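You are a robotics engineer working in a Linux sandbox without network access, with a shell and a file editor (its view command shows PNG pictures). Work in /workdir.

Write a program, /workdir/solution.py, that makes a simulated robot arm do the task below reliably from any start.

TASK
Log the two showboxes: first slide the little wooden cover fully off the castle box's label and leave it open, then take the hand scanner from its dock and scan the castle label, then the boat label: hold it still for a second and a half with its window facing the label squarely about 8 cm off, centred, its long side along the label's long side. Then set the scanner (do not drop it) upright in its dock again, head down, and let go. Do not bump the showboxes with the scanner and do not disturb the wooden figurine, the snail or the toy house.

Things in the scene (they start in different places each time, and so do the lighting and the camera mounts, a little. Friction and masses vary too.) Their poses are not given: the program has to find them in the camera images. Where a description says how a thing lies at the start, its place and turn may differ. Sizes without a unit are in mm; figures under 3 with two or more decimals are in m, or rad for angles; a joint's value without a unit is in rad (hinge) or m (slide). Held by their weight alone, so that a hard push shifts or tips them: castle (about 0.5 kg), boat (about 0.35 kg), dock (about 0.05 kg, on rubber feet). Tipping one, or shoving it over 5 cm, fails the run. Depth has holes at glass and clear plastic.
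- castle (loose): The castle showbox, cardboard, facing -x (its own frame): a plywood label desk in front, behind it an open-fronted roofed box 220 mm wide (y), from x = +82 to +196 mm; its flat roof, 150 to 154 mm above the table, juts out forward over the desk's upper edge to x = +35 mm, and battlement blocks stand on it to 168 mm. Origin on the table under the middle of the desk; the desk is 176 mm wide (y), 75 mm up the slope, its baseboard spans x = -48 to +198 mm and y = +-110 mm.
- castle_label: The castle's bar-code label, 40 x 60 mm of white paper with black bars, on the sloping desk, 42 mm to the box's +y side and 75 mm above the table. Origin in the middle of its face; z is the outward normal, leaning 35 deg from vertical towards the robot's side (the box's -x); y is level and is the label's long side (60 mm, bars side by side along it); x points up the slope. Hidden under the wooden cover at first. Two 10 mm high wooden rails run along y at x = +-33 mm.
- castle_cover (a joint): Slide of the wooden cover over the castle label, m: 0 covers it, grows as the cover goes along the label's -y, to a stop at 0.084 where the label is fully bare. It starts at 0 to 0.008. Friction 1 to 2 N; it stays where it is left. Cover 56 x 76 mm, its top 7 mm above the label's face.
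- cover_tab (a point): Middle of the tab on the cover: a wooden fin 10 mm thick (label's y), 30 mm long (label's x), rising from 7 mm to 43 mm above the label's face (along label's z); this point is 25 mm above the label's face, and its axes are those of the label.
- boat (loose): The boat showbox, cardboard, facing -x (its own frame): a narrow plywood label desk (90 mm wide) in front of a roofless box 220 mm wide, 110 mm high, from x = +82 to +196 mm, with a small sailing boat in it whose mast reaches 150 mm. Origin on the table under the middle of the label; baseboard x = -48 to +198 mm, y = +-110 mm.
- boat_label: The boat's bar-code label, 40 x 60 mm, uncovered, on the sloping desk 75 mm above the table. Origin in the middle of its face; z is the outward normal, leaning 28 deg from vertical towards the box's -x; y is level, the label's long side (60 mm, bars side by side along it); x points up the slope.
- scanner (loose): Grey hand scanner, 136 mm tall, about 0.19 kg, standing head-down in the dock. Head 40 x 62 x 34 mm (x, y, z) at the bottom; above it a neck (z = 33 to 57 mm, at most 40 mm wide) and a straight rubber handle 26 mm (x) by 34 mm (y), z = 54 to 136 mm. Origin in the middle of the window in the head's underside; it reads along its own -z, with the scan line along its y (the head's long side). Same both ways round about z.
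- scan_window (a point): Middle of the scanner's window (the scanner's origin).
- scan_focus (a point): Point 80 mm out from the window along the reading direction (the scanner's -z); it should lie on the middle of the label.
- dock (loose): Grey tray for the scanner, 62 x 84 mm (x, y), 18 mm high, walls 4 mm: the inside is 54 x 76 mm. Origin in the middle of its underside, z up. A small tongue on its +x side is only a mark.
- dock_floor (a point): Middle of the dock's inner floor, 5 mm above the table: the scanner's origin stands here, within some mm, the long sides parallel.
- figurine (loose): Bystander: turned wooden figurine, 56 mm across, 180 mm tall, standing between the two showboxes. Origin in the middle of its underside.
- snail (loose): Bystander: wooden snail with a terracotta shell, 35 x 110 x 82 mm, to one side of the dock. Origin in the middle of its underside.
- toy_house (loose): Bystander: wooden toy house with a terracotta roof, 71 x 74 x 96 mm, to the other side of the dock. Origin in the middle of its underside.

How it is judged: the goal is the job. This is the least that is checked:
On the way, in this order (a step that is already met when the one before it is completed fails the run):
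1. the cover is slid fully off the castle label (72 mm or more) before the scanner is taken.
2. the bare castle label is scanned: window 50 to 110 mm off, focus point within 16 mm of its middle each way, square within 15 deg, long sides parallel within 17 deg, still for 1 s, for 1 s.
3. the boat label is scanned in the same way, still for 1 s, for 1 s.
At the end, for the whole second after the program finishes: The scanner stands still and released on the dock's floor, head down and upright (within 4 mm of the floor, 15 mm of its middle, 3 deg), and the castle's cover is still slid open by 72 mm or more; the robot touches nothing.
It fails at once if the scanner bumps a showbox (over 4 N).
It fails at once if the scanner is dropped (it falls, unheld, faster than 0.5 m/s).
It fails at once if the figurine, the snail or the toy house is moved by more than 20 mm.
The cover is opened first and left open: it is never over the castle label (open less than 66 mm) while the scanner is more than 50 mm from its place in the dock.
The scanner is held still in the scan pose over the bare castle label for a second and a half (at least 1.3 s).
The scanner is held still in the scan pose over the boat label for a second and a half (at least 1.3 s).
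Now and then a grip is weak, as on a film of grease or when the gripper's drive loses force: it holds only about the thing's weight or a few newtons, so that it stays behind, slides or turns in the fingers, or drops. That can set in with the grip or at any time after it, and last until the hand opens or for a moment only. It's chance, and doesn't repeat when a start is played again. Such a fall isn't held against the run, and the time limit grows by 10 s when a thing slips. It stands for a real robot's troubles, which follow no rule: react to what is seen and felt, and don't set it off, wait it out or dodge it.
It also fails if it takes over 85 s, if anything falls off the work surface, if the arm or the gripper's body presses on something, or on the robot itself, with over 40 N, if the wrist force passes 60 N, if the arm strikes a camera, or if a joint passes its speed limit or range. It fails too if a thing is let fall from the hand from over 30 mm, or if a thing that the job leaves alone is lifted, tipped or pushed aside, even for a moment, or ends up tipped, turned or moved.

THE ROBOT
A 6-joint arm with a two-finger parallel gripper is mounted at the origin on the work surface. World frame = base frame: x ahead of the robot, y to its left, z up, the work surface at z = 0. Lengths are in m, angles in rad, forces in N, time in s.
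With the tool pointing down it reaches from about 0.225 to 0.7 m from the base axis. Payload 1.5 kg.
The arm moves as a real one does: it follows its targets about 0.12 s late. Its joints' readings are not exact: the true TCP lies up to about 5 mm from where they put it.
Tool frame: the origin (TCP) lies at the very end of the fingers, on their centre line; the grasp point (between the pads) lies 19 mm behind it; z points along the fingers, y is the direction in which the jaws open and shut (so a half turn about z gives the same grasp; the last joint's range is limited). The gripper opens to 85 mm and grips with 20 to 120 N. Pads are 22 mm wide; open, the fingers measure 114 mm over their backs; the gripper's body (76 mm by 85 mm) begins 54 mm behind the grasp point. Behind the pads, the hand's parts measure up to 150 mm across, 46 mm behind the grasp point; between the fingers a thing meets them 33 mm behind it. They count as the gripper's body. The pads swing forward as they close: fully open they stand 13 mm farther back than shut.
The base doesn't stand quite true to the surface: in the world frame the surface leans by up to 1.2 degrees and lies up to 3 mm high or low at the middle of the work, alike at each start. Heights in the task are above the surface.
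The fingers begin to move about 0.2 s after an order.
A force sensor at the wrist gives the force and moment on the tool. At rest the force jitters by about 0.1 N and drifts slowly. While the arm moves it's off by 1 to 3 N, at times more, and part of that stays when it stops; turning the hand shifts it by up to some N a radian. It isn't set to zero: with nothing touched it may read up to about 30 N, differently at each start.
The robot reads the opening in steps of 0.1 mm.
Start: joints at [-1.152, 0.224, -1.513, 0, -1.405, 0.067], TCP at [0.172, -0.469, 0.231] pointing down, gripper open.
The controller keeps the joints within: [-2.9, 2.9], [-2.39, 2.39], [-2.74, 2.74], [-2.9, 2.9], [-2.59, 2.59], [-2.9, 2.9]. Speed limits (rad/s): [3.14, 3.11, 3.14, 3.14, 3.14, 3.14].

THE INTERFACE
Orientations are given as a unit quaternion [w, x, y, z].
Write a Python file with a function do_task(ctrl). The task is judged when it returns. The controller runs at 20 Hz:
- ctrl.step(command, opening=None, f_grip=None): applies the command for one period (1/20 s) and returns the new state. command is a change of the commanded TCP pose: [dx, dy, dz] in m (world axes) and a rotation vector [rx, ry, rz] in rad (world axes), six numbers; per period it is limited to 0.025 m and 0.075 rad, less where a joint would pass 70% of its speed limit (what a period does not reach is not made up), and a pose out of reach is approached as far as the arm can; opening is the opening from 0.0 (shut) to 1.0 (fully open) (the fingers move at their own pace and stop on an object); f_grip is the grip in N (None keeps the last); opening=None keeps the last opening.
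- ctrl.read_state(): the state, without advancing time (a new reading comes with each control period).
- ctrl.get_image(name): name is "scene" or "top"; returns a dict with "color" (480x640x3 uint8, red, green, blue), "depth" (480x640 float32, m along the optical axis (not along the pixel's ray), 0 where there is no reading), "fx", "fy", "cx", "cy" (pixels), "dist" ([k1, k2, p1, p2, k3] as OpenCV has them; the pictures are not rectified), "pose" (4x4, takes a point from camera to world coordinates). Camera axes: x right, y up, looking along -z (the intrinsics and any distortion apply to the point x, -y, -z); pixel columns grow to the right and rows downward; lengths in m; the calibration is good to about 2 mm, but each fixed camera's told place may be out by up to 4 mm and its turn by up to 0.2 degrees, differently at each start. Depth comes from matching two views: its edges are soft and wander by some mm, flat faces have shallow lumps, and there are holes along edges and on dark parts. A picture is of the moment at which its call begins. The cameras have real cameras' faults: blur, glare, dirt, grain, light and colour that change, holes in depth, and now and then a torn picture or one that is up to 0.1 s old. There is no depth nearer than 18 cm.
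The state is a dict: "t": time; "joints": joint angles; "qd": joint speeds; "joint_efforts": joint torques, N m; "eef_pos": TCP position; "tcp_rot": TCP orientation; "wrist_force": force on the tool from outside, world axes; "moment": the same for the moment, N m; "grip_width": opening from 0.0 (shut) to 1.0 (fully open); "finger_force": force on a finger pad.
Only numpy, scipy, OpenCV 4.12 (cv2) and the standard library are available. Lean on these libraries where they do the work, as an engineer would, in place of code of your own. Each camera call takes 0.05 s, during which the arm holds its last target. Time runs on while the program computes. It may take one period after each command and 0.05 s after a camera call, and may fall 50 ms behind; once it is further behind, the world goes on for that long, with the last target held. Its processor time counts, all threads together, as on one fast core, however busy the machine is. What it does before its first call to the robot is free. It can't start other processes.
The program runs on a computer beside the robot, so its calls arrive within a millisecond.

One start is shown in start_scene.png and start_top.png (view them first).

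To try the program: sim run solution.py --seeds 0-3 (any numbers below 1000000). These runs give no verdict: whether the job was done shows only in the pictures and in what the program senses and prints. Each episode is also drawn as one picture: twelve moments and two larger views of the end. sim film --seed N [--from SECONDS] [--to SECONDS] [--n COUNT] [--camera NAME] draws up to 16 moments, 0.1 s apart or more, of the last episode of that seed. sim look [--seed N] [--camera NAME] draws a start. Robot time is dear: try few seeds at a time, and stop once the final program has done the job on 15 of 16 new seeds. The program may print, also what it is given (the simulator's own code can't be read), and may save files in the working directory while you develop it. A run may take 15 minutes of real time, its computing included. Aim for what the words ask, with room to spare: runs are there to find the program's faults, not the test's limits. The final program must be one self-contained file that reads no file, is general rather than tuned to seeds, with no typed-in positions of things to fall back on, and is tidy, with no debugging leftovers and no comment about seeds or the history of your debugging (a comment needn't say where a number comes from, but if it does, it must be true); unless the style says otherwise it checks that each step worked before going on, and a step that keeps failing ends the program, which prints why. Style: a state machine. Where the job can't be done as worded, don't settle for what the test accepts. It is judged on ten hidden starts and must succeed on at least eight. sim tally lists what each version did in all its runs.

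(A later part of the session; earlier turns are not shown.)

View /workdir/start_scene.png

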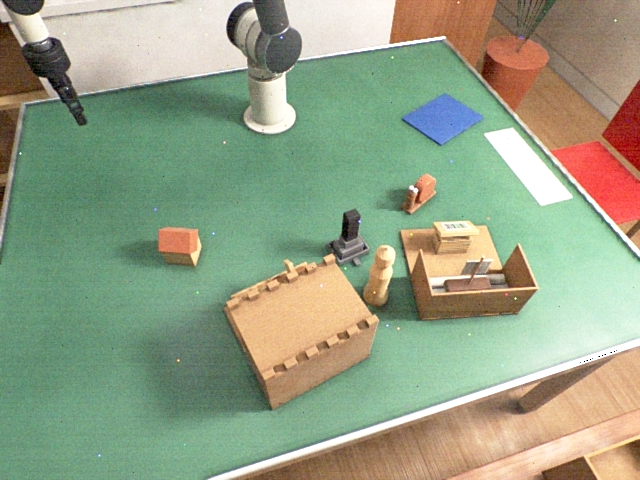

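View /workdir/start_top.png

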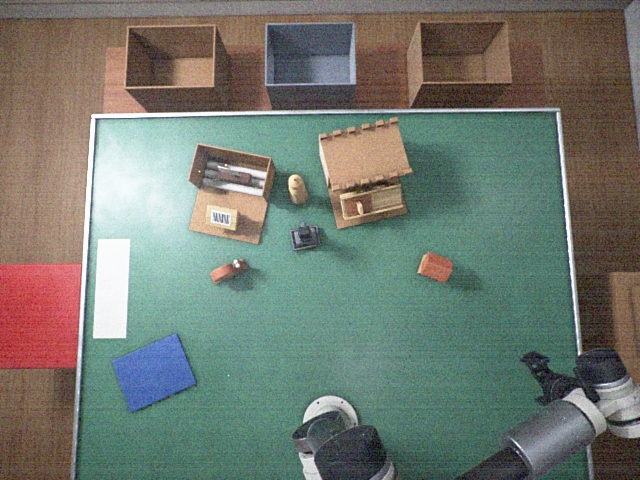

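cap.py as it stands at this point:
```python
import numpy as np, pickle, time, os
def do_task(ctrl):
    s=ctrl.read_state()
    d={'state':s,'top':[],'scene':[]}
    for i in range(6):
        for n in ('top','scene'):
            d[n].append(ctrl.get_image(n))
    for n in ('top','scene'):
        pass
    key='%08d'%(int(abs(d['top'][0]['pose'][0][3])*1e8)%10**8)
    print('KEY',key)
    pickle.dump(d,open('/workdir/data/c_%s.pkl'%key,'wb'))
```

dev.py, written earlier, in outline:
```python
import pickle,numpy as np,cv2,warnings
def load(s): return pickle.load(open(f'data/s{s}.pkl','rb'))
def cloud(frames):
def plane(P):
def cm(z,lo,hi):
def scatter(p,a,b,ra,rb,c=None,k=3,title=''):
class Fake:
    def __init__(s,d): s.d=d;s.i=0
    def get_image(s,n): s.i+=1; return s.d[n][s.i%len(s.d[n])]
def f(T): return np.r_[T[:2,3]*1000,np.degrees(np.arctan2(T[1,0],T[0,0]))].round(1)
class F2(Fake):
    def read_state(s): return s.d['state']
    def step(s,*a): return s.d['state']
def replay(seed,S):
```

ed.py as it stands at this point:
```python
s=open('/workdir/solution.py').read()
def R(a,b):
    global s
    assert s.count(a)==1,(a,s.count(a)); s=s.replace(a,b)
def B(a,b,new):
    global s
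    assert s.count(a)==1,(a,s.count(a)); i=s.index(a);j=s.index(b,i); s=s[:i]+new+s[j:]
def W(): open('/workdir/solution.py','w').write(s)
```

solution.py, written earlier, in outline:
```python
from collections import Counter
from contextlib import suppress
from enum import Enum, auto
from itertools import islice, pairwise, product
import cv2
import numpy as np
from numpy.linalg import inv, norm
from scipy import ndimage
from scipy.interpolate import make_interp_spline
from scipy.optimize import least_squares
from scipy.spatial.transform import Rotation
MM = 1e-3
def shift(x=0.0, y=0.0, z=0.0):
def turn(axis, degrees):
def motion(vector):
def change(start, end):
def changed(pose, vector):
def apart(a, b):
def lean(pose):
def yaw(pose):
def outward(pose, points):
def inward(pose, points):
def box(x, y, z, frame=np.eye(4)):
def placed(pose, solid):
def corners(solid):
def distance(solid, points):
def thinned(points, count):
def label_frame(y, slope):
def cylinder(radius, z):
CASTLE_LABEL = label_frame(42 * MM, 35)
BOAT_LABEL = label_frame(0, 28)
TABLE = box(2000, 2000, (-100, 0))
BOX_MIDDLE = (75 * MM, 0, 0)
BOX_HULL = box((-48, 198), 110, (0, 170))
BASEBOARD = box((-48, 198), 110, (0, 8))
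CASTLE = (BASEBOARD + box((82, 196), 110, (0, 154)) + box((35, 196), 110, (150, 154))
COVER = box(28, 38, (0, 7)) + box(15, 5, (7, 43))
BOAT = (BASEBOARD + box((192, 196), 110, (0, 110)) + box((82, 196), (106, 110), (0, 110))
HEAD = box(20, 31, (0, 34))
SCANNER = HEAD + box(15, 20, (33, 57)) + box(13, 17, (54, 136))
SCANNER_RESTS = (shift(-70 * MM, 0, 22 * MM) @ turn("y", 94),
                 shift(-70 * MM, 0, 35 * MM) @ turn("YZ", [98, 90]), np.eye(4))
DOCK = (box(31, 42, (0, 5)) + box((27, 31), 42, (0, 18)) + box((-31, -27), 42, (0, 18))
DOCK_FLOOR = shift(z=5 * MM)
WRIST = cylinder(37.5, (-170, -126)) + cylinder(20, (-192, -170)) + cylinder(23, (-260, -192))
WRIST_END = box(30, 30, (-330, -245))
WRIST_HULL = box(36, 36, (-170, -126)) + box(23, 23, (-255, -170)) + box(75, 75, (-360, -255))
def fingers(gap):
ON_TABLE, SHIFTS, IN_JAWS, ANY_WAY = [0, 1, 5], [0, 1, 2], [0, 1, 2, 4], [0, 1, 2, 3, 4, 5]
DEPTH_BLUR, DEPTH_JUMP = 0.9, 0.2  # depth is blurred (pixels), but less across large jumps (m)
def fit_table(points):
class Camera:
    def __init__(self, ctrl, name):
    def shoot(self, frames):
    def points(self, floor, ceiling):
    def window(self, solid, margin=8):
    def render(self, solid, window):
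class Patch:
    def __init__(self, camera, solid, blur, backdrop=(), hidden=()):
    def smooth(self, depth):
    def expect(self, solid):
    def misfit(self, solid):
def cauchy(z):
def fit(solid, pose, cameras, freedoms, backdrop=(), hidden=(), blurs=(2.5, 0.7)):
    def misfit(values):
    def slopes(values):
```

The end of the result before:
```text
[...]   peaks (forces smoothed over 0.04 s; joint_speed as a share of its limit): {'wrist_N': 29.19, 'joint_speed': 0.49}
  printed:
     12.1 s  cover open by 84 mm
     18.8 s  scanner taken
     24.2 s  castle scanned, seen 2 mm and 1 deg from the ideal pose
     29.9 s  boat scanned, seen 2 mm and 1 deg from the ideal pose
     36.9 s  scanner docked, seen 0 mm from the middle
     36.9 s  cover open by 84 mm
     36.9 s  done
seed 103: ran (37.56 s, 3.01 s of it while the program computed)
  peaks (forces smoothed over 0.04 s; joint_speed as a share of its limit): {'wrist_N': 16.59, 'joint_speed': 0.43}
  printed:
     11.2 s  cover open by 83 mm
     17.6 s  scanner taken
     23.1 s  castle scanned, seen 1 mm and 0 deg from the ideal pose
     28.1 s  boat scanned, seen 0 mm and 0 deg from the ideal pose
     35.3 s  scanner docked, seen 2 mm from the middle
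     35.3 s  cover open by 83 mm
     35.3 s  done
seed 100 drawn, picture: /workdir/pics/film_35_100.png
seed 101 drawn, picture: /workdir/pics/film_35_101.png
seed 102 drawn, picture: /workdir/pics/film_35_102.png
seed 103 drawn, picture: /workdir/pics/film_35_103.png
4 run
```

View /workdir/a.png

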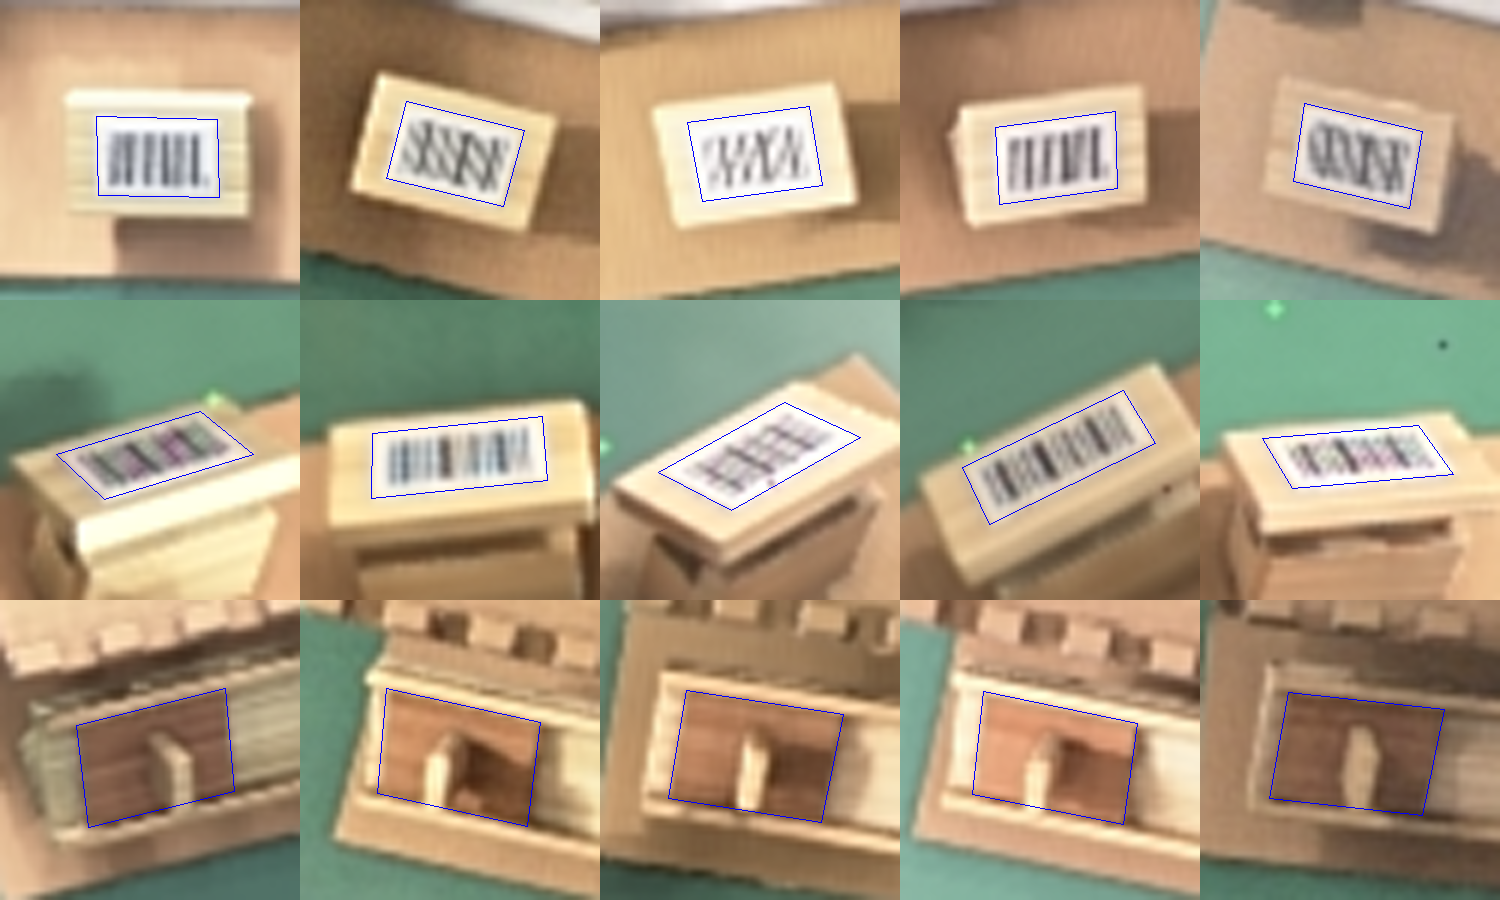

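```bash
cd /workdir; sim run solution.py --seeds 104-109 | grep -v drawn; sim tally | tail -2
```

```text
seed 104: ran (41.25 s, 2.65 s of it while the program computed)
  peaks (forces smoothed over 0.04 s; joint_speed as a share of its limit): {'wrist_N': 25.12, 'joint_speed': 0.49}
  printed:
     12.3 s  cover open by 84 mm
     19.6 s  scanner taken
     26.1 s  castle scanned, seen 1 mm and 0 deg from the ideal pose
     32.1 s  boat scanned, seen 1 mm and 0 deg from the ideal pose
     39.2 s  scanner docked, seen 1 mm from the middle
     39.2 s  cover open by 85 mm
     39.2 s  done
seed 105: ran (69.72 s, 3.77 s of it while the program computed)
  peaks (forces smoothed over 0.04 s; joint_speed as a share of its limit): {'wrist_N': 27.51, 'joint_speed': 0.49}
  printed:
     12.4 s  cover open by 83 mm
     18.6 s  scanner taken
     23.8 s  castle scanned, seen 2 mm and 0 deg from the ideal pose
     23.8 s  SCAN failed: no way there with this grip
     31.6 s  CHECK_DOCK failed: the scanner is not seen standing in the dock
     35.2 s  scanner found, 0 deg from upright
     35.2 s  scanner docked, seen 1 mm from the middle
     42.3 s  scanner taken
     42.3 s  SCAN failed: no way there with this grip
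     47.9 s  scanner docked, seen 3 mm from the middle
     52.5 s  scanner taken
     52.5 s  SCAN failed: no way there with this grip
     58.1 s  scanner docked, seen 3 mm from the middle
     62.8 s  scanner taken
     62.8 s  SCAN failed: no way there with this grip
     62.8 s  giving up: SCAN keeps failing
seed 106: ran (38.55 s, 2.7 s of it while the program computed)
  peaks (forces smoothed over 0.04 s; joint_speed as a share of its limit): {'wrist_N': 15.73, 'joint_speed': 0.49}
  printed:
     11.7 s  cover open by 81 mm
     18.6 s  scanner taken
     23.1 s  castle scanned, seen 1 mm and 0 deg from the ideal pose
     29.0 s  boat scanned, seen 1 mm and 0 deg from the ideal pose
     36.4 s  scanner docked, seen 1 mm from the middle
     36.4 s  cover open by 81 mm
     36.4 s  done
seed 107: ran (41.18 s, 2.77 s of it while the program computed)
  peaks (forces smoothed over 0.04 s; joint_speed as a share of its limit): {'wrist_N': 26.48, 'joint_speed': 0.49}
  printed:
     12.4 s  cover open by 83 mm
     18.9 s  scanner taken
     25.0 s  castle scanned, seen 2 mm and 0 deg from the ideal pose
     31.6 s  boat scanned, seen 1 mm and 0 deg from the ideal pose
     39.0 s  scanner docked, seen 0 mm from the middle
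     39.0 s  cover open by 83 mm
     39.0 s  done
seed 108: ran (38.83 s, 2.63 s of it while the program computed)
  peaks (forces smoothed over 0.04 s; joint_speed as a share of its limit): {'wrist_N': 26.15, 'joint_speed': 0.49}
  printed:
     12.2 s  cover open by 84 mm
     18.8 s  scanner taken
     23.8 s  castle scanned, seen 2 mm and 0 deg from the ideal pose
     29.2 s  boat scanned, seen 2 mm and 0 deg from the ideal pose
     36.7 s  scanner docked, seen 1 mm from the middle
     36.7 s  cover open by 84 mm
     36.7 s  done
seed 109: ran (37.68 s, 2.58 s of it while the program computed)
  peaks (forces smoothed over 0.04 s; joint_speed as a share of its limit): {'wrist_N': 14.7, 'joint_speed': 0.37}
  printed:
     11.2 s  cover open by 83 mm
     17.8 s  scanner taken
     22.5 s  castle scanned, seen 5 mm and 1 deg from the ideal pose
     28.1 s  boat scanned, seen 1 mm and 0 deg from the ideal pose
     35.5 s  scanner docked, seen 1 mm from the middle
     35.5 s  cover open by 82 mm
     35.5 s  done
6 run
version 8, dbg.py: 3 runs, on seeds 5,11-12; peak wrist force 23 N, highest fall 0 mm, largest shift of a thing to be left alone 0 mm
version 9, solution.py as it stands: 10 runs, on seeds 100-109; peak wrist force 29 N, highest fall 0 mm, largest shift of a thing to be left alone 0 mm
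```

```bash
cd /workdir; sim run cap.py --seeds 105 > out.txt; k=$(grep -o 'KEY [0-9]*' out.txt | cut -c5-); mv data/c_$k.pkl data/s105.pkl; cat > t9.py <<'E'
from dev import *
from solution import *
import solution as S
j=Job(F2(load(105)));j.survey();print(f(j.castle),f(j.boat),f(j.dock),[(f(a),(h*2000).round()) for a,h in j.bystanders])
g=next(grips());P=np.vstack([outward(g,hand_skin(.026)),skin(SCANNER)])
G=j.label('boat')@shift(z=.08);print(clearance(P,[G],j.surroundings()))
S.JOINT_LOW=S.JOINT_LOW-1;S.JOINT_HIGH=S.JOINT_HIGH+1
for w in(G,G@HALF_TURN):
    for dz in(0,.05,.1):print(j.arm.solve(shift(z=dz)@w@g).round(2))
E
python3 t9.py
```

View /workdir/start_top.png

```text
[586.4 178.2   0.3] [ 650.3 -151.1    1.2] [532.  -28.  -19.6] [(array([458. , 322.9,  88.4]), array([84., 73., 99.])), (array([ 456.9, -275.4,   80.6]), array([116.,  42.,  84.])), (array([ 546.1, -131.5,   63.9]), array([ 57.,  60., 181.]))]
-0.005232962296255549
[-0.27  0.1  -1.73  0.17 -0.84 -1.95]
[-0.27  0.06 -1.65  0.15 -0.95 -1.92]
[-0.27  0.05 -1.54  0.14 -1.07 -1.9 ]
[-0.27  0.1  -1.73  0.17 -0.84  1.2 ]
[-0.27  0.06 -1.65  0.15 -0.95  1.22]
[-0.27  0.05 -1.54  0.14 -1.07  1.24]
```

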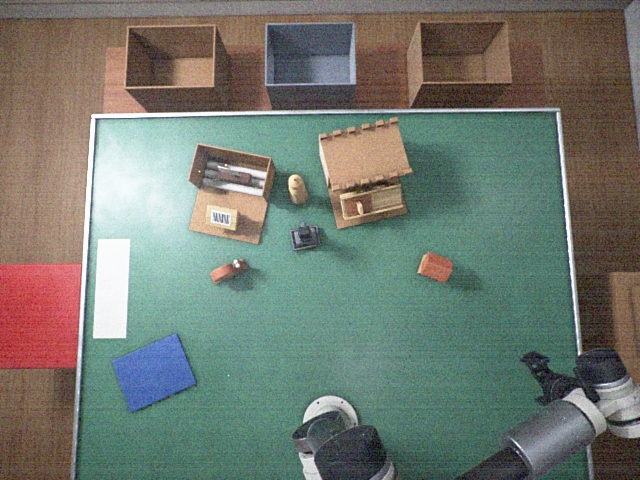

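```bash
cd /workdir; cat > t10.py <<'E'
from dev import *
from solution import *
A=[]
for s in (1,2,6,8,9,13,105):
    j=Job(F2(load(s)));j.survey();b=max(j.bystanders,key=lambda b:b[1][2]);P=j.cloud();P=P[distance([b],P)<.004];c=b[0][:2,3];k=(P[:,2]/.004).astype(int)
    def res(c):
        r=norm(P[:,:2]-c,axis=1);m=np.bincount(k,r)/np.maximum(np.bincount(k),1);return (r-m[k])*1000
    c2=least_squares(res,c,loss='soft_l1').x;top=P[P[:,2]>.15];print(((c2-c)*1000).round(1),((np.array(cv2.minEnclosingCircle((top[:,:2]*1000).astype('f'))[0])-c2*1000)).round(1));A.append(np.c_[norm(P[:,:2]-c2,axis=1),P[:,2]]*1000)
A=np.vstack(A)
print([(z,np.percentile(A[(A[:,1]>=z)&(A[:,1]<z+5),0],[50,95]).round().tolist()) for z in range(12,182,5)])
E
python3 t10.py
```

```text
[-0.3 -0.2] [ 1.3 -0.8]
[-0.5 -1.5] [1.8 1.8]
[-0.6  0.3] [-0.6 -1.9]
[0.2 2.1] [ 1.9 -0.2]
[0.3 1.2] [ 1.  -0.1]
[-0.1  1.2] [-0.1 -0.7]
[-0.5 -2.2] [0.9 0.9]
[(12, [26.0, 28.0]), (17, [25.0, 27.0]), (22, [24.0, 26.0]), (27, [22.0, 25.0]), (32, [21.0, 23.0]), (37, [20.0, 23.0]), (42, [20.0, 21.0]), (47, [20.0, 22.0]), (52, [20.0, 22.0]), (57, [21.0, 22.0]), (62, [21.0, 22.0]), (67, [21.0, 23.0]), (72, [21.0, 23.0]), (77, [22.0, 23.0]), (82, [22.0, 23.0]), (87, [22.0, 23.0]), (92, [22.0, 23.0]), (97, [22.0, 24.0]), (102, [22.0, 23.0]), (107, [20.0, 22.0]), (112, [18.0, 20.0]), (117, [16.0, 19.0]), (122, [14.0, 16.0]), (127, [14.0, 15.0]), (132, [14.0, 17.0]), (137, [16.0, 18.0]), (142, [18.0, 20.0]), (147, [19.0, 21.0]), (152, [19.0, 21.0]), (157, [18.0, 20.0]), (162, [17.0, 20.0]), (167, [14.0, 18.0]), (172, [10.0, 14.0]), (177, [7.0, 9.0])]
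```

```bash
cd /workdir; python3 - <<'E'
from ed import *
R('WRIST = cyl','''FIGURINE = (cylinder(28, (0, 30)) + cylinder(23, (30, 115)) + cylinder(21, (115, 168))
            + cylinder(15, (168, 180)))
WRIST = cyl''')
R('''def likeliest(''','''def bystander(points):
    """A solid to keep clear of: the figurine's own shape if it is that, or else a box."""
    [(frame, half)] = bounds = bounding_box(points)
    if half[2] > 75 * MM and half[:2].max() < 36 * MM:
        return placed(shift(*frame[:2, 3]), FIGURINE)
    return bounds


def likeliest(''')
R('''        self.bystanders = sum(map(bounding_box, unexplained(points, known)), [])
        self.top.clutter = self.scene.clutter = self.bystanders
''','''        others = unexplained(points, known)
        self.bystanders = sum(map(bystander, others), [])
        self.top.clutter = self.scene.clutter = sum(map(bounding_box, others), [])
''')
B('    def route(self, goal):\n','        if clearance(points, [goal]','''    def outline(self):
        """Points on the hand and on what it holds, in the tool frame."""
        points = hand_skin(self.arm.ordered_gap or self.arm.gap)
        if self.arm.holding:
            points = np.vstack([points, outward(self.held, skin(SCANNER))])
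        return points

    def scan_pose(self, name):
        """Square on to the label, or leaning a little if a bystander stands right before it."""
        def room(pose):
            tools = [shift(z=rise * MM) @ pose @ inv(self.held) for rise in range(0, 61, 10)]
            return min(clearance(self.outline(), tools, self.surroundings()), 14 * MM)

        poses = [self.label(name) @ shift(x=0.6 * tilt * MM) @ turn("y", tilt) @ shift(z=SCAN_RANGE)
                 for tilt in (0, 2, 4, 6, 8, 10)]
        return max((self.either_way(pose)[0] for pose in poses), key=room)

    def route(self, goal):
        points = self.outline()
''')
R('goal = self.carry(self.label(name) @ shift(z=SCAN_RANGE))','goal = self.carry(self.scan_pose(name))')
R('''        focus = shift(z=-SCAN_RANGE)
        miss, skew = apart(goal @ focus, self.arm.pose @ self.held @ focus)
        if slipped or miss > 8 * MM or skew > 6:''','''        focus = self.arm.actual @ self.held @ shift(z=-SCAN_RANGE)
        miss, skew = apart(self.either_way(self.label(name))[0], focus)
        if slipped or miss > 11 * MM or skew > 12:''')
R('''        def room(path):
            return clearance(points, map(self.pose_at, path), obstacles)
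''','''        def room(path):
            return clearance(points, map(self.pose_at, path), obstacles)

        def tight(leg):
            return room([*leg, *(leg[1:] + leg[:-1]) / 2]) < min(8 * MM, room(leg[:1]) - 2 * MM)
''')
R('if any(room(leg) < min(8 * MM, room(leg[:1]) - 2 * MM) for leg in (up, down)):','if tight(up) or tight(down):')
R('    # What is known of the scene.','    # What is known of the scene, and the ways through it.')
W()
E
cat > t11.py <<'E'
from dev import *
from solution import *
import sys,time
def trial(j):
    a=j.arm;worst=[9,''];ph=['cover'];fig=j.bystanders[-24:]
    def follow(path,*x,**k):
        P=np.vstack([np.linspace(p,q,3)[1:] for p,q in pairwise(path)]);c=clearance(j.outline(),map(a.pose_at,P),fig)
        if c<worst[0]: worst[:]=c,ph[0]
        a.joints=path[-1]
    def gap(g,force=None,seconds=0): a.ordered_gap=g;a.state=dict(a.state,grip_width=(g or (.01 if ph[0]=='cover' else .026))/.085,finger_force=80)
    a.follow=follow;a.set_gap=gap;a.wait=lambda s:np.zeros(3);a.drag=lambda g,*x:follow(a.line(g));j.calibrate=lambda:0;j.measure_grip=lambda:False;j.say=lambda t:0;o=[]
    try:
        j.open_cover();j.cover=.083;ph[0]='take';j.take()
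        for n in('castle','boat'):
            ph[0]=n;g=j.carry(j.scan_pose(n));o.append(round(lean(j.label(n))-lean(g)))
        ph[0]='dock';j.carry(shift(z=.035)@j.dock)
    except Setback as e: o.append(f'FAIL {ph[0]} {e}')
    return o,round(worst[0]*1000),worst[1]
s=int(sys.argv[1]);j=Job(F2(load(s)));j.survey();q=j.arm.joints;by=[b for b in j.scene.clutter if b[1][2]<.07];print(s,'as is',trial(j))
for n in('castle','boat'):
    for x,y in[(-95,-80),(-95,-42),(-95,0),(-95,42),(-110,42),(-110,0),(-125,42),(-30,158),(-30,-158)]:
        T=getattr(j,n)@shift(x*MM,y*MM)
        if distance(by+placed(j.dock,DOCK),T[None,:3,3])[0]<.048: continue
        j.bystanders=by+placed(T,FIGURINE);j.arm.joints=q;j.arm.holding=False;j.cover=.003
        print('  ',n,x,y,trial(j))
E
export OMP_NUM_THREADS=1 OPENBLAS_NUM_THREADS=1; for s in 105 1 6 11; do python3 t11.py $s > o$s.txt 2>&1 & done; wait; cat o105.txt o1.txt o6.txt o11.txt
```

```text
105 as is ([0, 2], 16, 'boat')
   castle -95 -80 ([0, 0], 28, 'cover')
   castle -95 -42 ([0, 0], 28, 'cover')
   castle -95 0 ([10, 0], 15, 'castle')
   castle -95 42 ([10, 0], 14, 'castle')
   castle -110 42 ([4, 0], 15, 'castle')
   castle -110 0 ([4, 0], 16, 'castle')
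   castle -125 42 ([0, 0], 17, 'castle')
   castle -30 158 ([0, 0], 30, 'cover')
   boat -95 -80 ([0, 0], 34, 'cover')
   boat -95 -42 ([0, 6], 18, 'boat')
   boat -95 0 ([0, 6], 18, 'boat')
   boat -110 0 ([0, 0], 18, 'boat')
   boat -30 -158 ([0, 0], 50, 'cover')
1 as is ([0, 0], 39, 'boat')
   castle -95 -80 ([0, 0], 28, 'cover')
   castle -95 -42 ([0, 0], 28, 'cover')
   castle -30 158 ([0, 0], 30, 'cover')
   castle -30 -158 ([0, 0], 28, 'cover')
   boat -95 0 ([0, 6], 18, 'boat')
   boat -95 42 ([0, 6], 18, 'boat')
   boat -110 42 ([0, 0], 19, 'boat')
   boat -110 0 ([0, 0], 18, 'boat')
   boat -125 42 ([0, 0], 33, 'boat')
   boat -30 158 ([0, 0], 50, 'cover')
   boat -30 -158 ([0, 0], 11, 'take')
6 as is ([0, 0], 36, 'take')
   castle -95 42 ([10, 0], 14, 'castle')
   castle -110 42 ([4, 0], 15, 'castle')
   castle -125 42 ([0, 0], 17, 'castle')
   castle -30 158 ([0, 0], 30, 'cover')
   castle -30 -158 ([0, 0], 28, 'cover')
   boat -95 -42 ([0, 6], 18, 'boat')
   boat -95 0 ([0, 6], 18, 'boat')
   boat -110 0 ([0, 0], 18, 'boat')
   boat -30 158 ([0, 0], 37, 'cover')
   boat -30 -158 ([0, 0], 50, 'cover')
11 as is ([0, 0], 40, 'take')
   castle -30 158 ([0, 0], 30, 'cover')
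   castle -30 -158 ([0, 0], 28, 'cover')
   boat -95 42 ([0, 6], 18, 'boat')
   boat -110 42 ([0, 0], 19, 'boat')
   boat -125 42 ([0, 0], 32, 'dock')
   boat -30 -158 ([0, 0], 50, 'cover')
```

```bash
cd /workdir; sim run solution.py --seeds 105,200-204; sim tally | tail -1; sim film --seed 105 --from 19 --to 33 --n 12
```

```text
seed 105: ran (39.67 s, 2.97 s of it while the program computed)
  peaks (forces smoothed over 0.04 s; joint_speed as a share of its limit): {'wrist_N': 27.6, 'joint_speed': 0.49}
  printed:
     12.3 s  cover open by 83 mm
     18.7 s  scanner taken
     23.9 s  castle scanned, seen 2 mm and 0 deg from the ideal pose
     29.6 s  boat scanned, seen 1 mm and 2 deg from the ideal pose
     37.6 s  scanner docked, seen 2 mm from the middle
     37.6 s  cover open by 83 mm
     37.6 s  done
seed 200: ran (40.35 s, 2.65 s of it while the program computed)
  peaks (forces smoothed over 0.04 s; joint_speed as a share of its limit): {'wrist_N': 23.64, 'joint_speed': 0.49}
  printed:
     12.3 s  cover open by 82 mm
     19.0 s  scanner taken
     25.4 s  castle scanned, seen 1 mm and 0 deg from the ideal pose
     31.1 s  boat scanned, seen 2 mm and 0 deg from the ideal pose
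     38.2 s  scanner docked, seen 0 mm from the middle
     38.2 s  cover open by 83 mm
     38.2 s  done
seed 201: ran (41.71 s, 2.96 s of it while the program computed)
  peaks (forces smoothed over 0.04 s; joint_speed as a share of its limit): {'wrist_N': 23.37, 'joint_speed': 0.49}
  printed:
     12.8 s  cover open by 83 mm
     19.3 s  scanner taken
     25.6 s  castle scanned, seen 1 mm and 0 deg from the ideal pose
     32.1 s  boat scanned, seen 1 mm and 0 deg from the ideal pose
     39.5 s  scanner docked, seen 1 mm from the middle
     39.5 s  cover open by 83 mm
     39.5 s  done
seed 202: ran (37.81 s, 2.96 s of it while the program computed)
  peaks (forces smoothed over 0.04 s; joint_speed as a share of its limit): {'wrist_N': 25.35, 'joint_speed': 0.46}
  printed:
     12.0 s  cover open by 84 mm
     18.4 s  scanner taken
     23.4 s  castle scanned, seen 1 mm and 0 deg from the ideal pose
     28.7 s  boat scanned, seen 2 mm and 0 deg from the ideal pose
     35.5 s  scanner docked, seen 0 mm from the middle
     35.5 s  cover open by 84 mm
     35.5 s  done
seed 203: ran (40.59 s, 2.74 s of it while the program computed)
  peaks (forces smoothed over 0.04 s; joint_speed as a share of its limit): {'wrist_N': 23.55, 'joint_speed': 0.49}
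  printed:
     12.2 s  cover open by 83 mm
     19.1 s  scanner taken
     24.6 s  castle scanned, seen 0 mm and 0 deg from the ideal pose
     31.1 s  boat scanned, seen 1 mm and 0 deg from the ideal pose
     38.5 s  scanner docked, seen 1 mm from the middle
     38.5 s  cover open by 84 mm
     38.5 s  done
seed 204: ran (41.83 s, 2.48 s of it while the program computed)
  peaks (forces smoothed over 0.04 s; joint_speed as a share of its limit): {'wrist_N': 27.05, 'joint_speed': 0.49}
  printed:
     12.7 s  cover open by 81 mm
     19.2 s  scanner taken
     25.4 s  castle scanned, seen 1 mm and 0 deg from the ideal pose
     32.3 s  boat scanned, seen 1 mm and 0 deg from the ideal pose
     39.7 s  scanner docked, seen 2 mm from the middle
     39.7 s  cover open by 80 mm
     39.7 s  done
seed 105 drawn, picture: /workdir/pics/film_48_105.png
seed 200 drawn, picture: /workdir/pics/film_48_200.png
seed 201 drawn, picture: /workdir/pics/film_48_201.png
seed 202 drawn, picture: /workdir/pics/film_48_202.png
seed 203 drawn, picture: /workdir/pics/film_48_203.png
seed 204 drawn, picture: /workdir/pics/film_48_204.png
6 run
version 10, solution.py as it stands: 6 runs, on seeds 105,200-204; peak wrist force 28 N, highest fall 0 mm, largest shift of a thing to be left alone 0 mm
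picture: /workdir/pics/part_2_105.png
```

View /workdir/pics/part_2_105.png

```bash
cd /workdir; sim run solution.py --seeds 205-210; sim tally | tail -1
```

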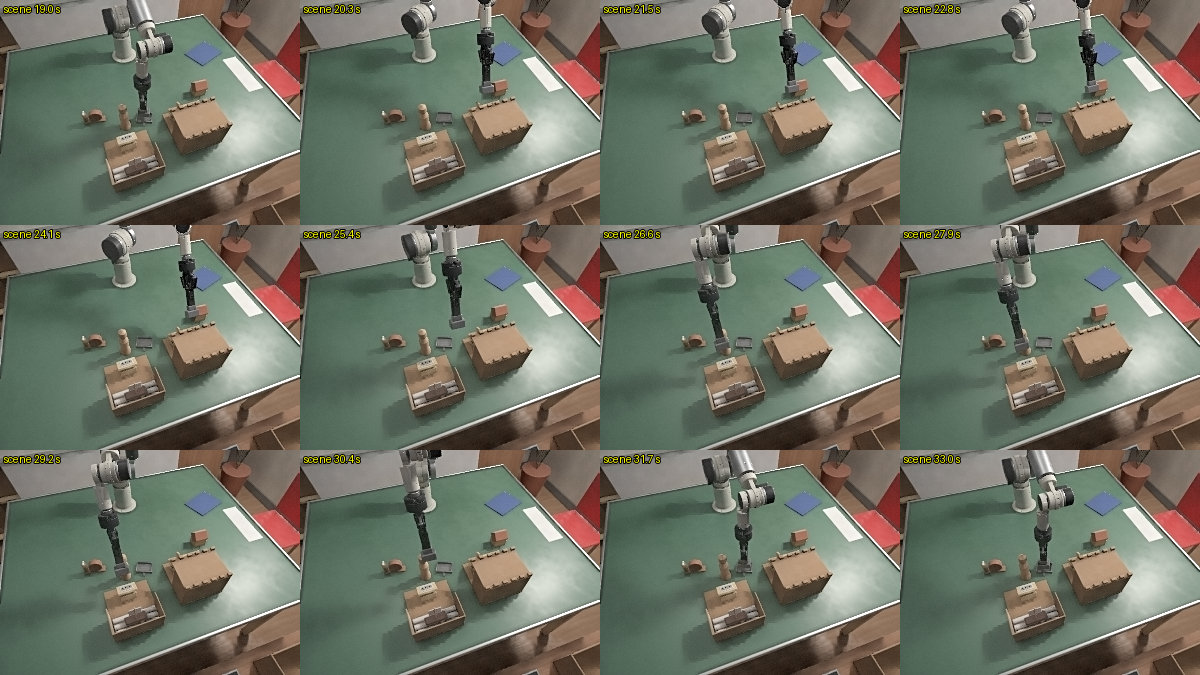

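```text
seed 205: ran (40.18 s, 2.92 s of it while the program computed)
  peaks (forces smoothed over 0.04 s; joint_speed as a share of its limit): {'wrist_N': 22.19, 'joint_speed': 0.49}
  printed:
     12.4 s  cover open by 82 mm
     19.1 s  scanner taken
     24.3 s  castle scanned, seen 2 mm and 0 deg from the ideal pose
     30.7 s  boat scanned, seen 1 mm and 0 deg from the ideal pose
     38.0 s  scanner docked, seen 1 mm from the middle
     38.0 s  cover open by 82 mm
     38.0 s  done
seed 206: ran (40.48 s, 2.88 s of it while the program computed)
  peaks (forces smoothed over 0.04 s; joint_speed as a share of its limit): {'wrist_N': 29.6, 'joint_speed': 0.45}
  printed:
     12.3 s  cover open by 84 mm
     19.2 s  scanner taken
     23.7 s  castle scanned, seen 1 mm and 0 deg from the ideal pose
     29.5 s  boat scanned, seen 2 mm and 0 deg from the ideal pose
     38.3 s  scanner docked, seen 1 mm from the middle
     38.3 s  cover open by 84 mm
     38.3 s  done
seed 207: ran (40.62 s, 2.82 s of it while the program computed)
  peaks (forces smoothed over 0.04 s; joint_speed as a share of its limit): {'wrist_N': 23.17, 'joint_speed': 0.49}
  printed:
     13.0 s  cover open by 83 mm
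     19.9 s  scanner taken
     25.7 s  castle scanned, seen 1 mm and 0 deg from the ideal pose
     31.6 s  boat scanned, seen 2 mm and 0 deg from the ideal pose
     38.5 s  scanner docked, seen 1 mm from the middle
     38.5 s  cover open by 83 mm
     38.5 s  done
seed 208: ran (38.16 s, 2.76 s of it while the program computed)
  peaks (forces smoothed over 0.04 s; joint_speed as a share of its limit): {'wrist_N': 28.01, 'joint_speed': 0.49}
  printed:
     12.1 s  cover open by 84 mm
     18.3 s  scanner taken
     23.6 s  castle scanned, seen 2 mm and 0 deg from the ideal pose
     28.8 s  boat scanned, seen 1 mm and 0 deg from the ideal pose
     36.1 s  scanner docked, seen 2 mm from the middle
     36.1 s  cover open by 84 mm
     36.1 s  done
seed 209: ran (38.48 s, 2.73 s of it while the program computed)
  peaks (forces smoothed over 0.04 s; joint_speed as a share of its limit): {'wrist_N': 29.04, 'joint_speed': 0.26}
  printed:
     11.5 s  cover open by 84 mm
     18.0 s  scanner taken
     24.2 s  castle scanned, seen 1 mm and 0 deg from the ideal pose
     29.1 s  boat scanned, seen 0 mm and 0 deg from the ideal pose
     36.3 s  scanner docked, seen 1 mm from the middle
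     36.3 s  cover open by 84 mm
     36.3 s  done
seed 210: ran (47.03 s, 3.08 s of it while the program computed)
  peaks (forces smoothed over 0.04 s; joint_speed as a share of its limit): {'wrist_N': 16.08, 'joint_speed': 0.35}
  printed:
     14.4 s  cover open by 80 mm
     21.9 s  scanner taken
     26.6 s  castle scanned, seen 1 mm and 0 deg from the ideal pose
     31.9 s  boat scanned, seen 0 mm and 0 deg from the ideal pose
     41.1 s  scanner docked, seen 1 mm from the middle
     45.2 s  cover open by 80 mm
     45.2 s  done
seed 205 drawn, picture: /workdir/pics/film_54_205.png
seed 206 drawn, picture: /workdir/pics/film_54_206.png
seed 207 drawn, picture: /workdir/pics/film_54_207.png
seed 208 drawn, picture: /workdir/pics/film_54_208.png
seed 209 drawn, picture: /workdir/pics/film_54_209.png
seed 210 drawn, picture: /workdir/pics/film_54_210.png
6 run
version 10, solution.py as it stands: 12 runs, on seeds 105,200-210; peak wrist force 30 N, highest fall 0 mm, largest shift of a thing to be left alone 0 mm
```

```bash
cd /workdir; sim run solution.py --seeds 211-215; sim tally | tail -1; python3 - <<'E'
import cv2,glob,numpy as np
o=[]
for s in range(200,216):
    im=cv2.imread(sorted(glob.glob(f'pics/film_*_{s}.png'))[-1]);a=im[780:1010,150:480];b=cv2.resize(im[730:1100,660:1160],(310,230));c=np.hstack([a,b]);cv2.putText(c,str(s),(4,222),0,.6,(0,255,255),2);o.append(c)
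o+=[o[0]*0]*2
cv2.imwrite('a.png',np.vstack([np.hstack(o[i:i+3]) for i in range(0,18,3)]))
E
grep -niE 'seed|debug|open\(|pickle' solution.py; grep -n '#' solution.py
```

View /workdir/a.png

```text
seed 211: ran (38.28 s, 2.83 s of it while the program computed)
  peaks (forces smoothed over 0.04 s; joint_speed as a share of its limit): {'wrist_N': 25.55, 'joint_speed': 0.36}
  printed:
     12.0 s  cover open by 82 mm
     18.3 s  scanner taken
     22.6 s  castle scanned, seen 1 mm and 0 deg from the ideal pose
     27.7 s  boat scanned, seen 2 mm and 0 deg from the ideal pose
     36.2 s  scanner docked, seen 2 mm from the middle
     36.2 s  cover open by 81 mm
     36.2 s  done
seed 212: ran (37.81 s, 3.06 s of it while the program computed)
  peaks (forces smoothed over 0.04 s; joint_speed as a share of its limit): {'wrist_N': 15.4, 'joint_speed': 0.39}
  printed:
     11.2 s  cover open by 81 mm
     17.8 s  scanner taken
     22.9 s  castle scanned, seen 1 mm and 1 deg from the ideal pose
     28.7 s  boat scanned, seen 1 mm and 0 deg from the ideal pose
     35.6 s  scanner docked, seen 1 mm from the middle
     35.6 s  cover open by 81 mm
     35.6 s  done
seed 213: ran (39.55 s, 2.8 s of it while the program computed)
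  peaks (forces smoothed over 0.04 s; joint_speed as a share of its limit): {'wrist_N': 14.78, 'joint_speed': 0.33}
  printed:
     11.2 s  cover open by 82 mm
     17.9 s  scanner taken
     24.6 s  castle scanned, seen 2 mm and 1 deg from the ideal pose
     30.5 s  boat scanned, seen 0 mm and 0 deg from the ideal pose
     37.4 s  scanner docked, seen 0 mm from the middle
     37.4 s  cover open by 82 mm
     37.4 s  done
seed 214: ran (39.03 s, 2.53 s of it while the program computed)
  peaks (forces smoothed over 0.04 s; joint_speed as a share of its limit): {'wrist_N': 28.27, 'joint_speed': 0.49}
  printed:
     11.9 s  cover open by 85 mm
     18.4 s  scanner taken
     23.7 s  castle scanned, seen 1 mm and 0 deg from the ideal pose
     29.6 s  boat scanned, seen 1 mm and 0 deg from the ideal pose
     36.9 s  scanner docked, seen 1 mm from the middle
     36.9 s  cover open by 85 mm
     36.9 s  done
seed 215: ran (41.48 s, 2.93 s of it while the program computed)
  peaks (forces smoothed over 0.04 s; joint_speed as a share of its limit): {'wrist_N': 24.98, 'joint_speed': 0.49}
  printed:
     12.5 s  cover open by 83 mm
     19.1 s  scanner taken
     25.4 s  castle scanned, seen 2 mm and 0 deg from the ideal pose
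     32.0 s  boat scanned, seen 1 mm and 0 deg from the ideal pose
     39.4 s  scanner docked, seen 1 mm from the middle
     39.4 s  cover open by 83 mm
     39.4 s  done
seed 211 drawn, picture: /workdir/pics/film_59_211.png
seed 212 drawn, picture: /workdir/pics/film_59_212.png
seed 213 drawn, picture: /workdir/pics/film_59_213.png
seed 214 drawn, picture: /workdir/pics/film_59_214.png
seed 215 drawn, picture: /workdir/pics/film_59_215.png
5 run
version 10, solution.py as it stands: 17 runs, on seeds 105,200-215; peak wrist force 30 N, highest fall 0 mm, largest shift of a thing to be left alone 0 mm
22:# ---------------------------------------------------------------- geometry
107:# ---------------------------------------------------------------- models
157:# ---------------------------------------------------------------- vision
159:# Freedoms of a fit: 0 to 2 are shifts along, and 3 to 5 turns about, the x, y and z axes.
161:DEPTH_BLUR, DEPTH_JUMP = 0.9, 0.2  # depth is blurred (pixels), but less across large jumps (m)
188:        self.clutter = []  # boxes round things without a model, whose pixels fits ignore
373:# ---------------------------------------------------------------- arm
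378:# For each joint: its place in the previous link and its axis.
383:# The ranges used: inside the limits, elbow up and wrist away from its singularity.
386:TRAVEL, CARRY, APPROACH, PUSH, DRAG, PROBE = 0.45, 0.28, 0.1, 0.05, 0.035, 0.008  # m/s
583:# ---------------------------------------------------------------- the job
636:        self.held = None  # the scanner's pose in the tool frame
637:        self.stopover = None  # where to rest a scanner whose grip will not do for the dock
675:    # What is known of the scene, and the ways through it.
747:    # Looking.
852:    # The states.
```

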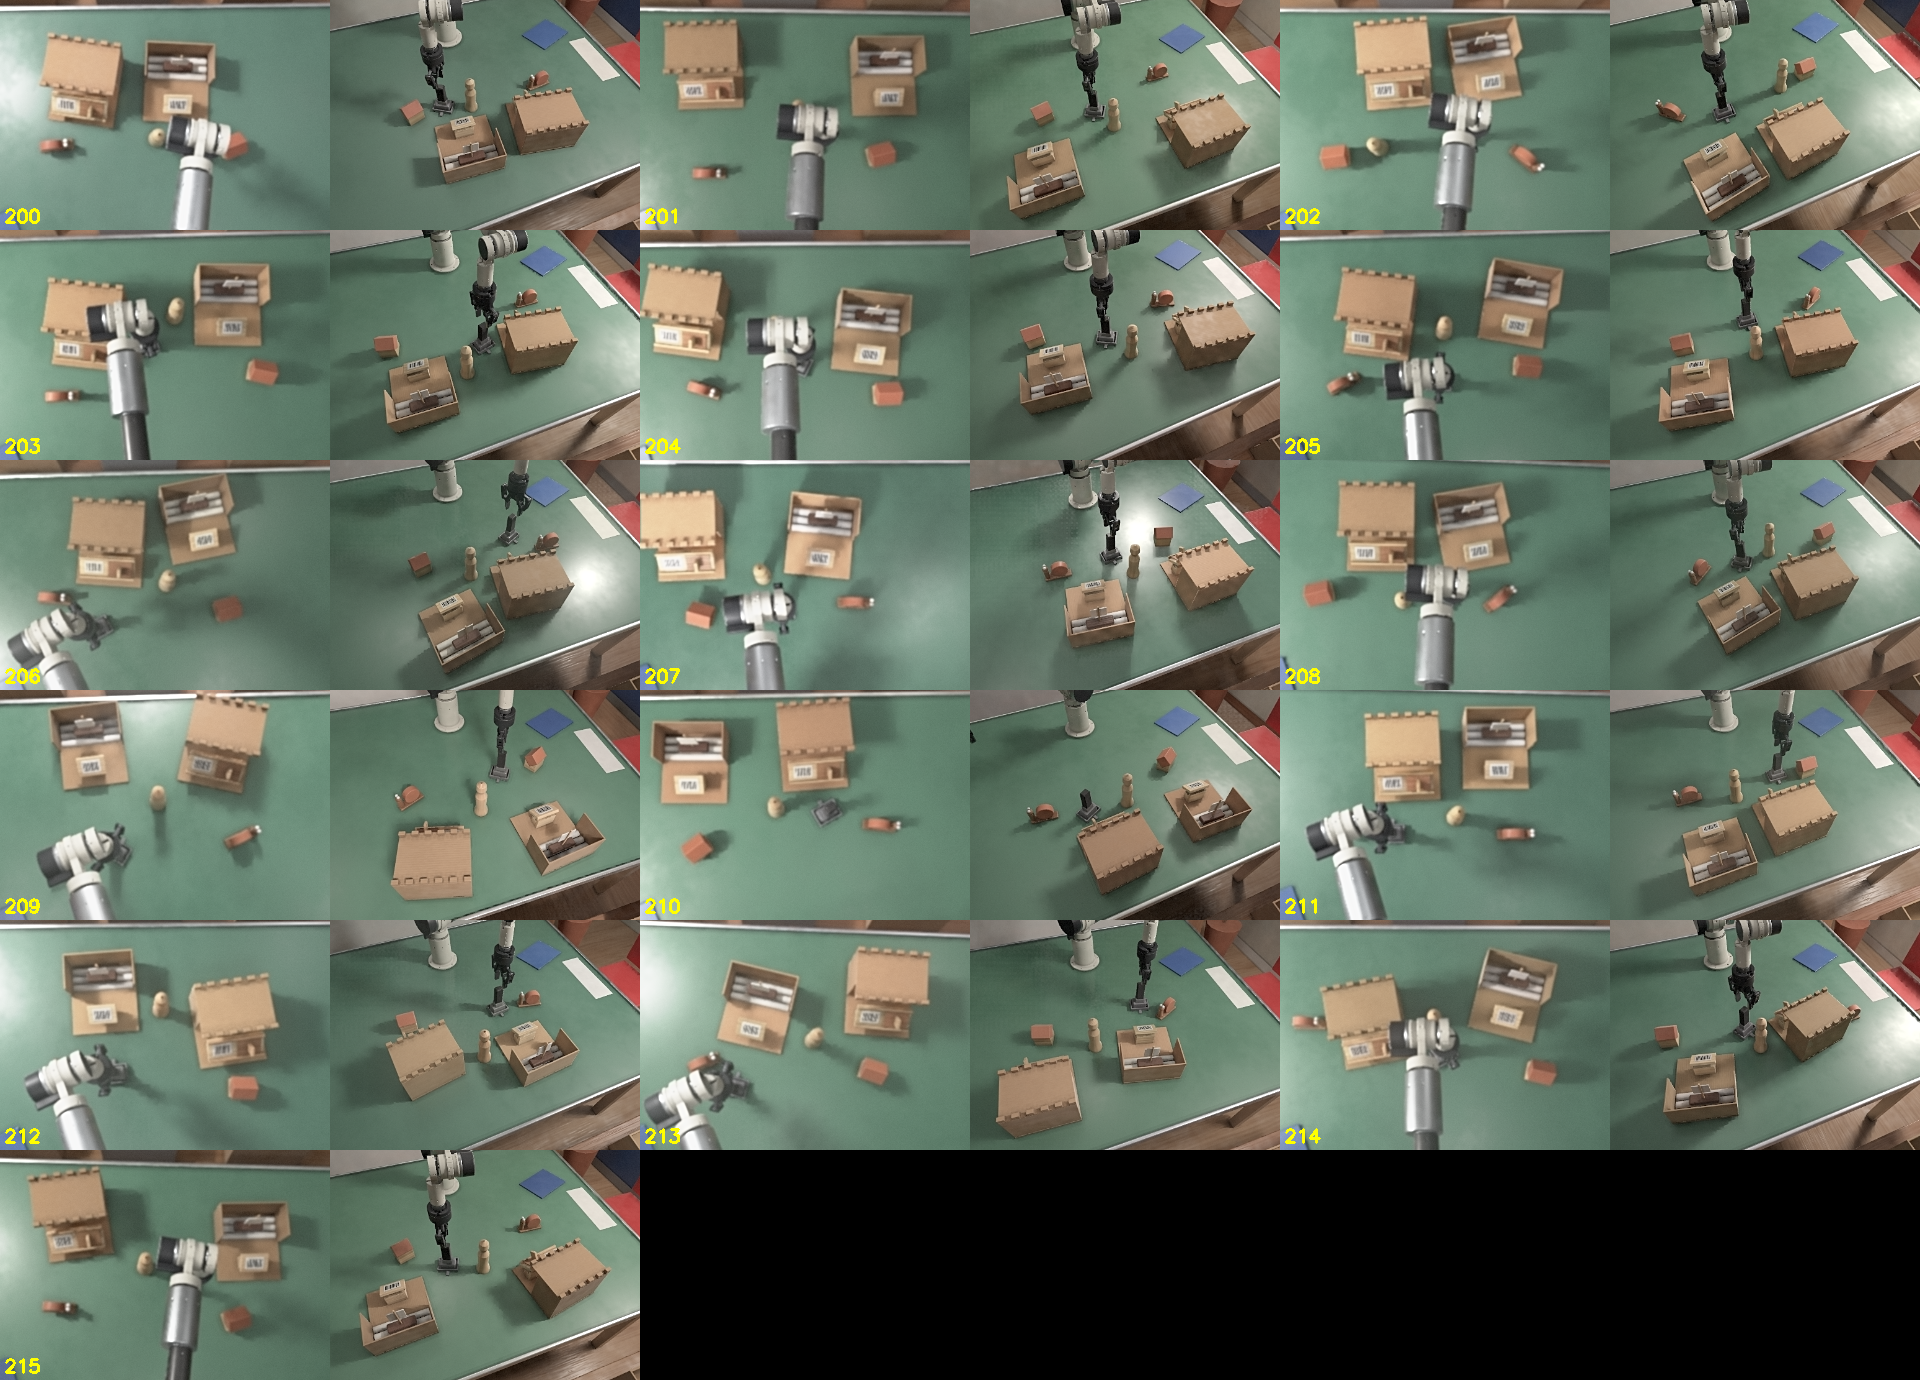

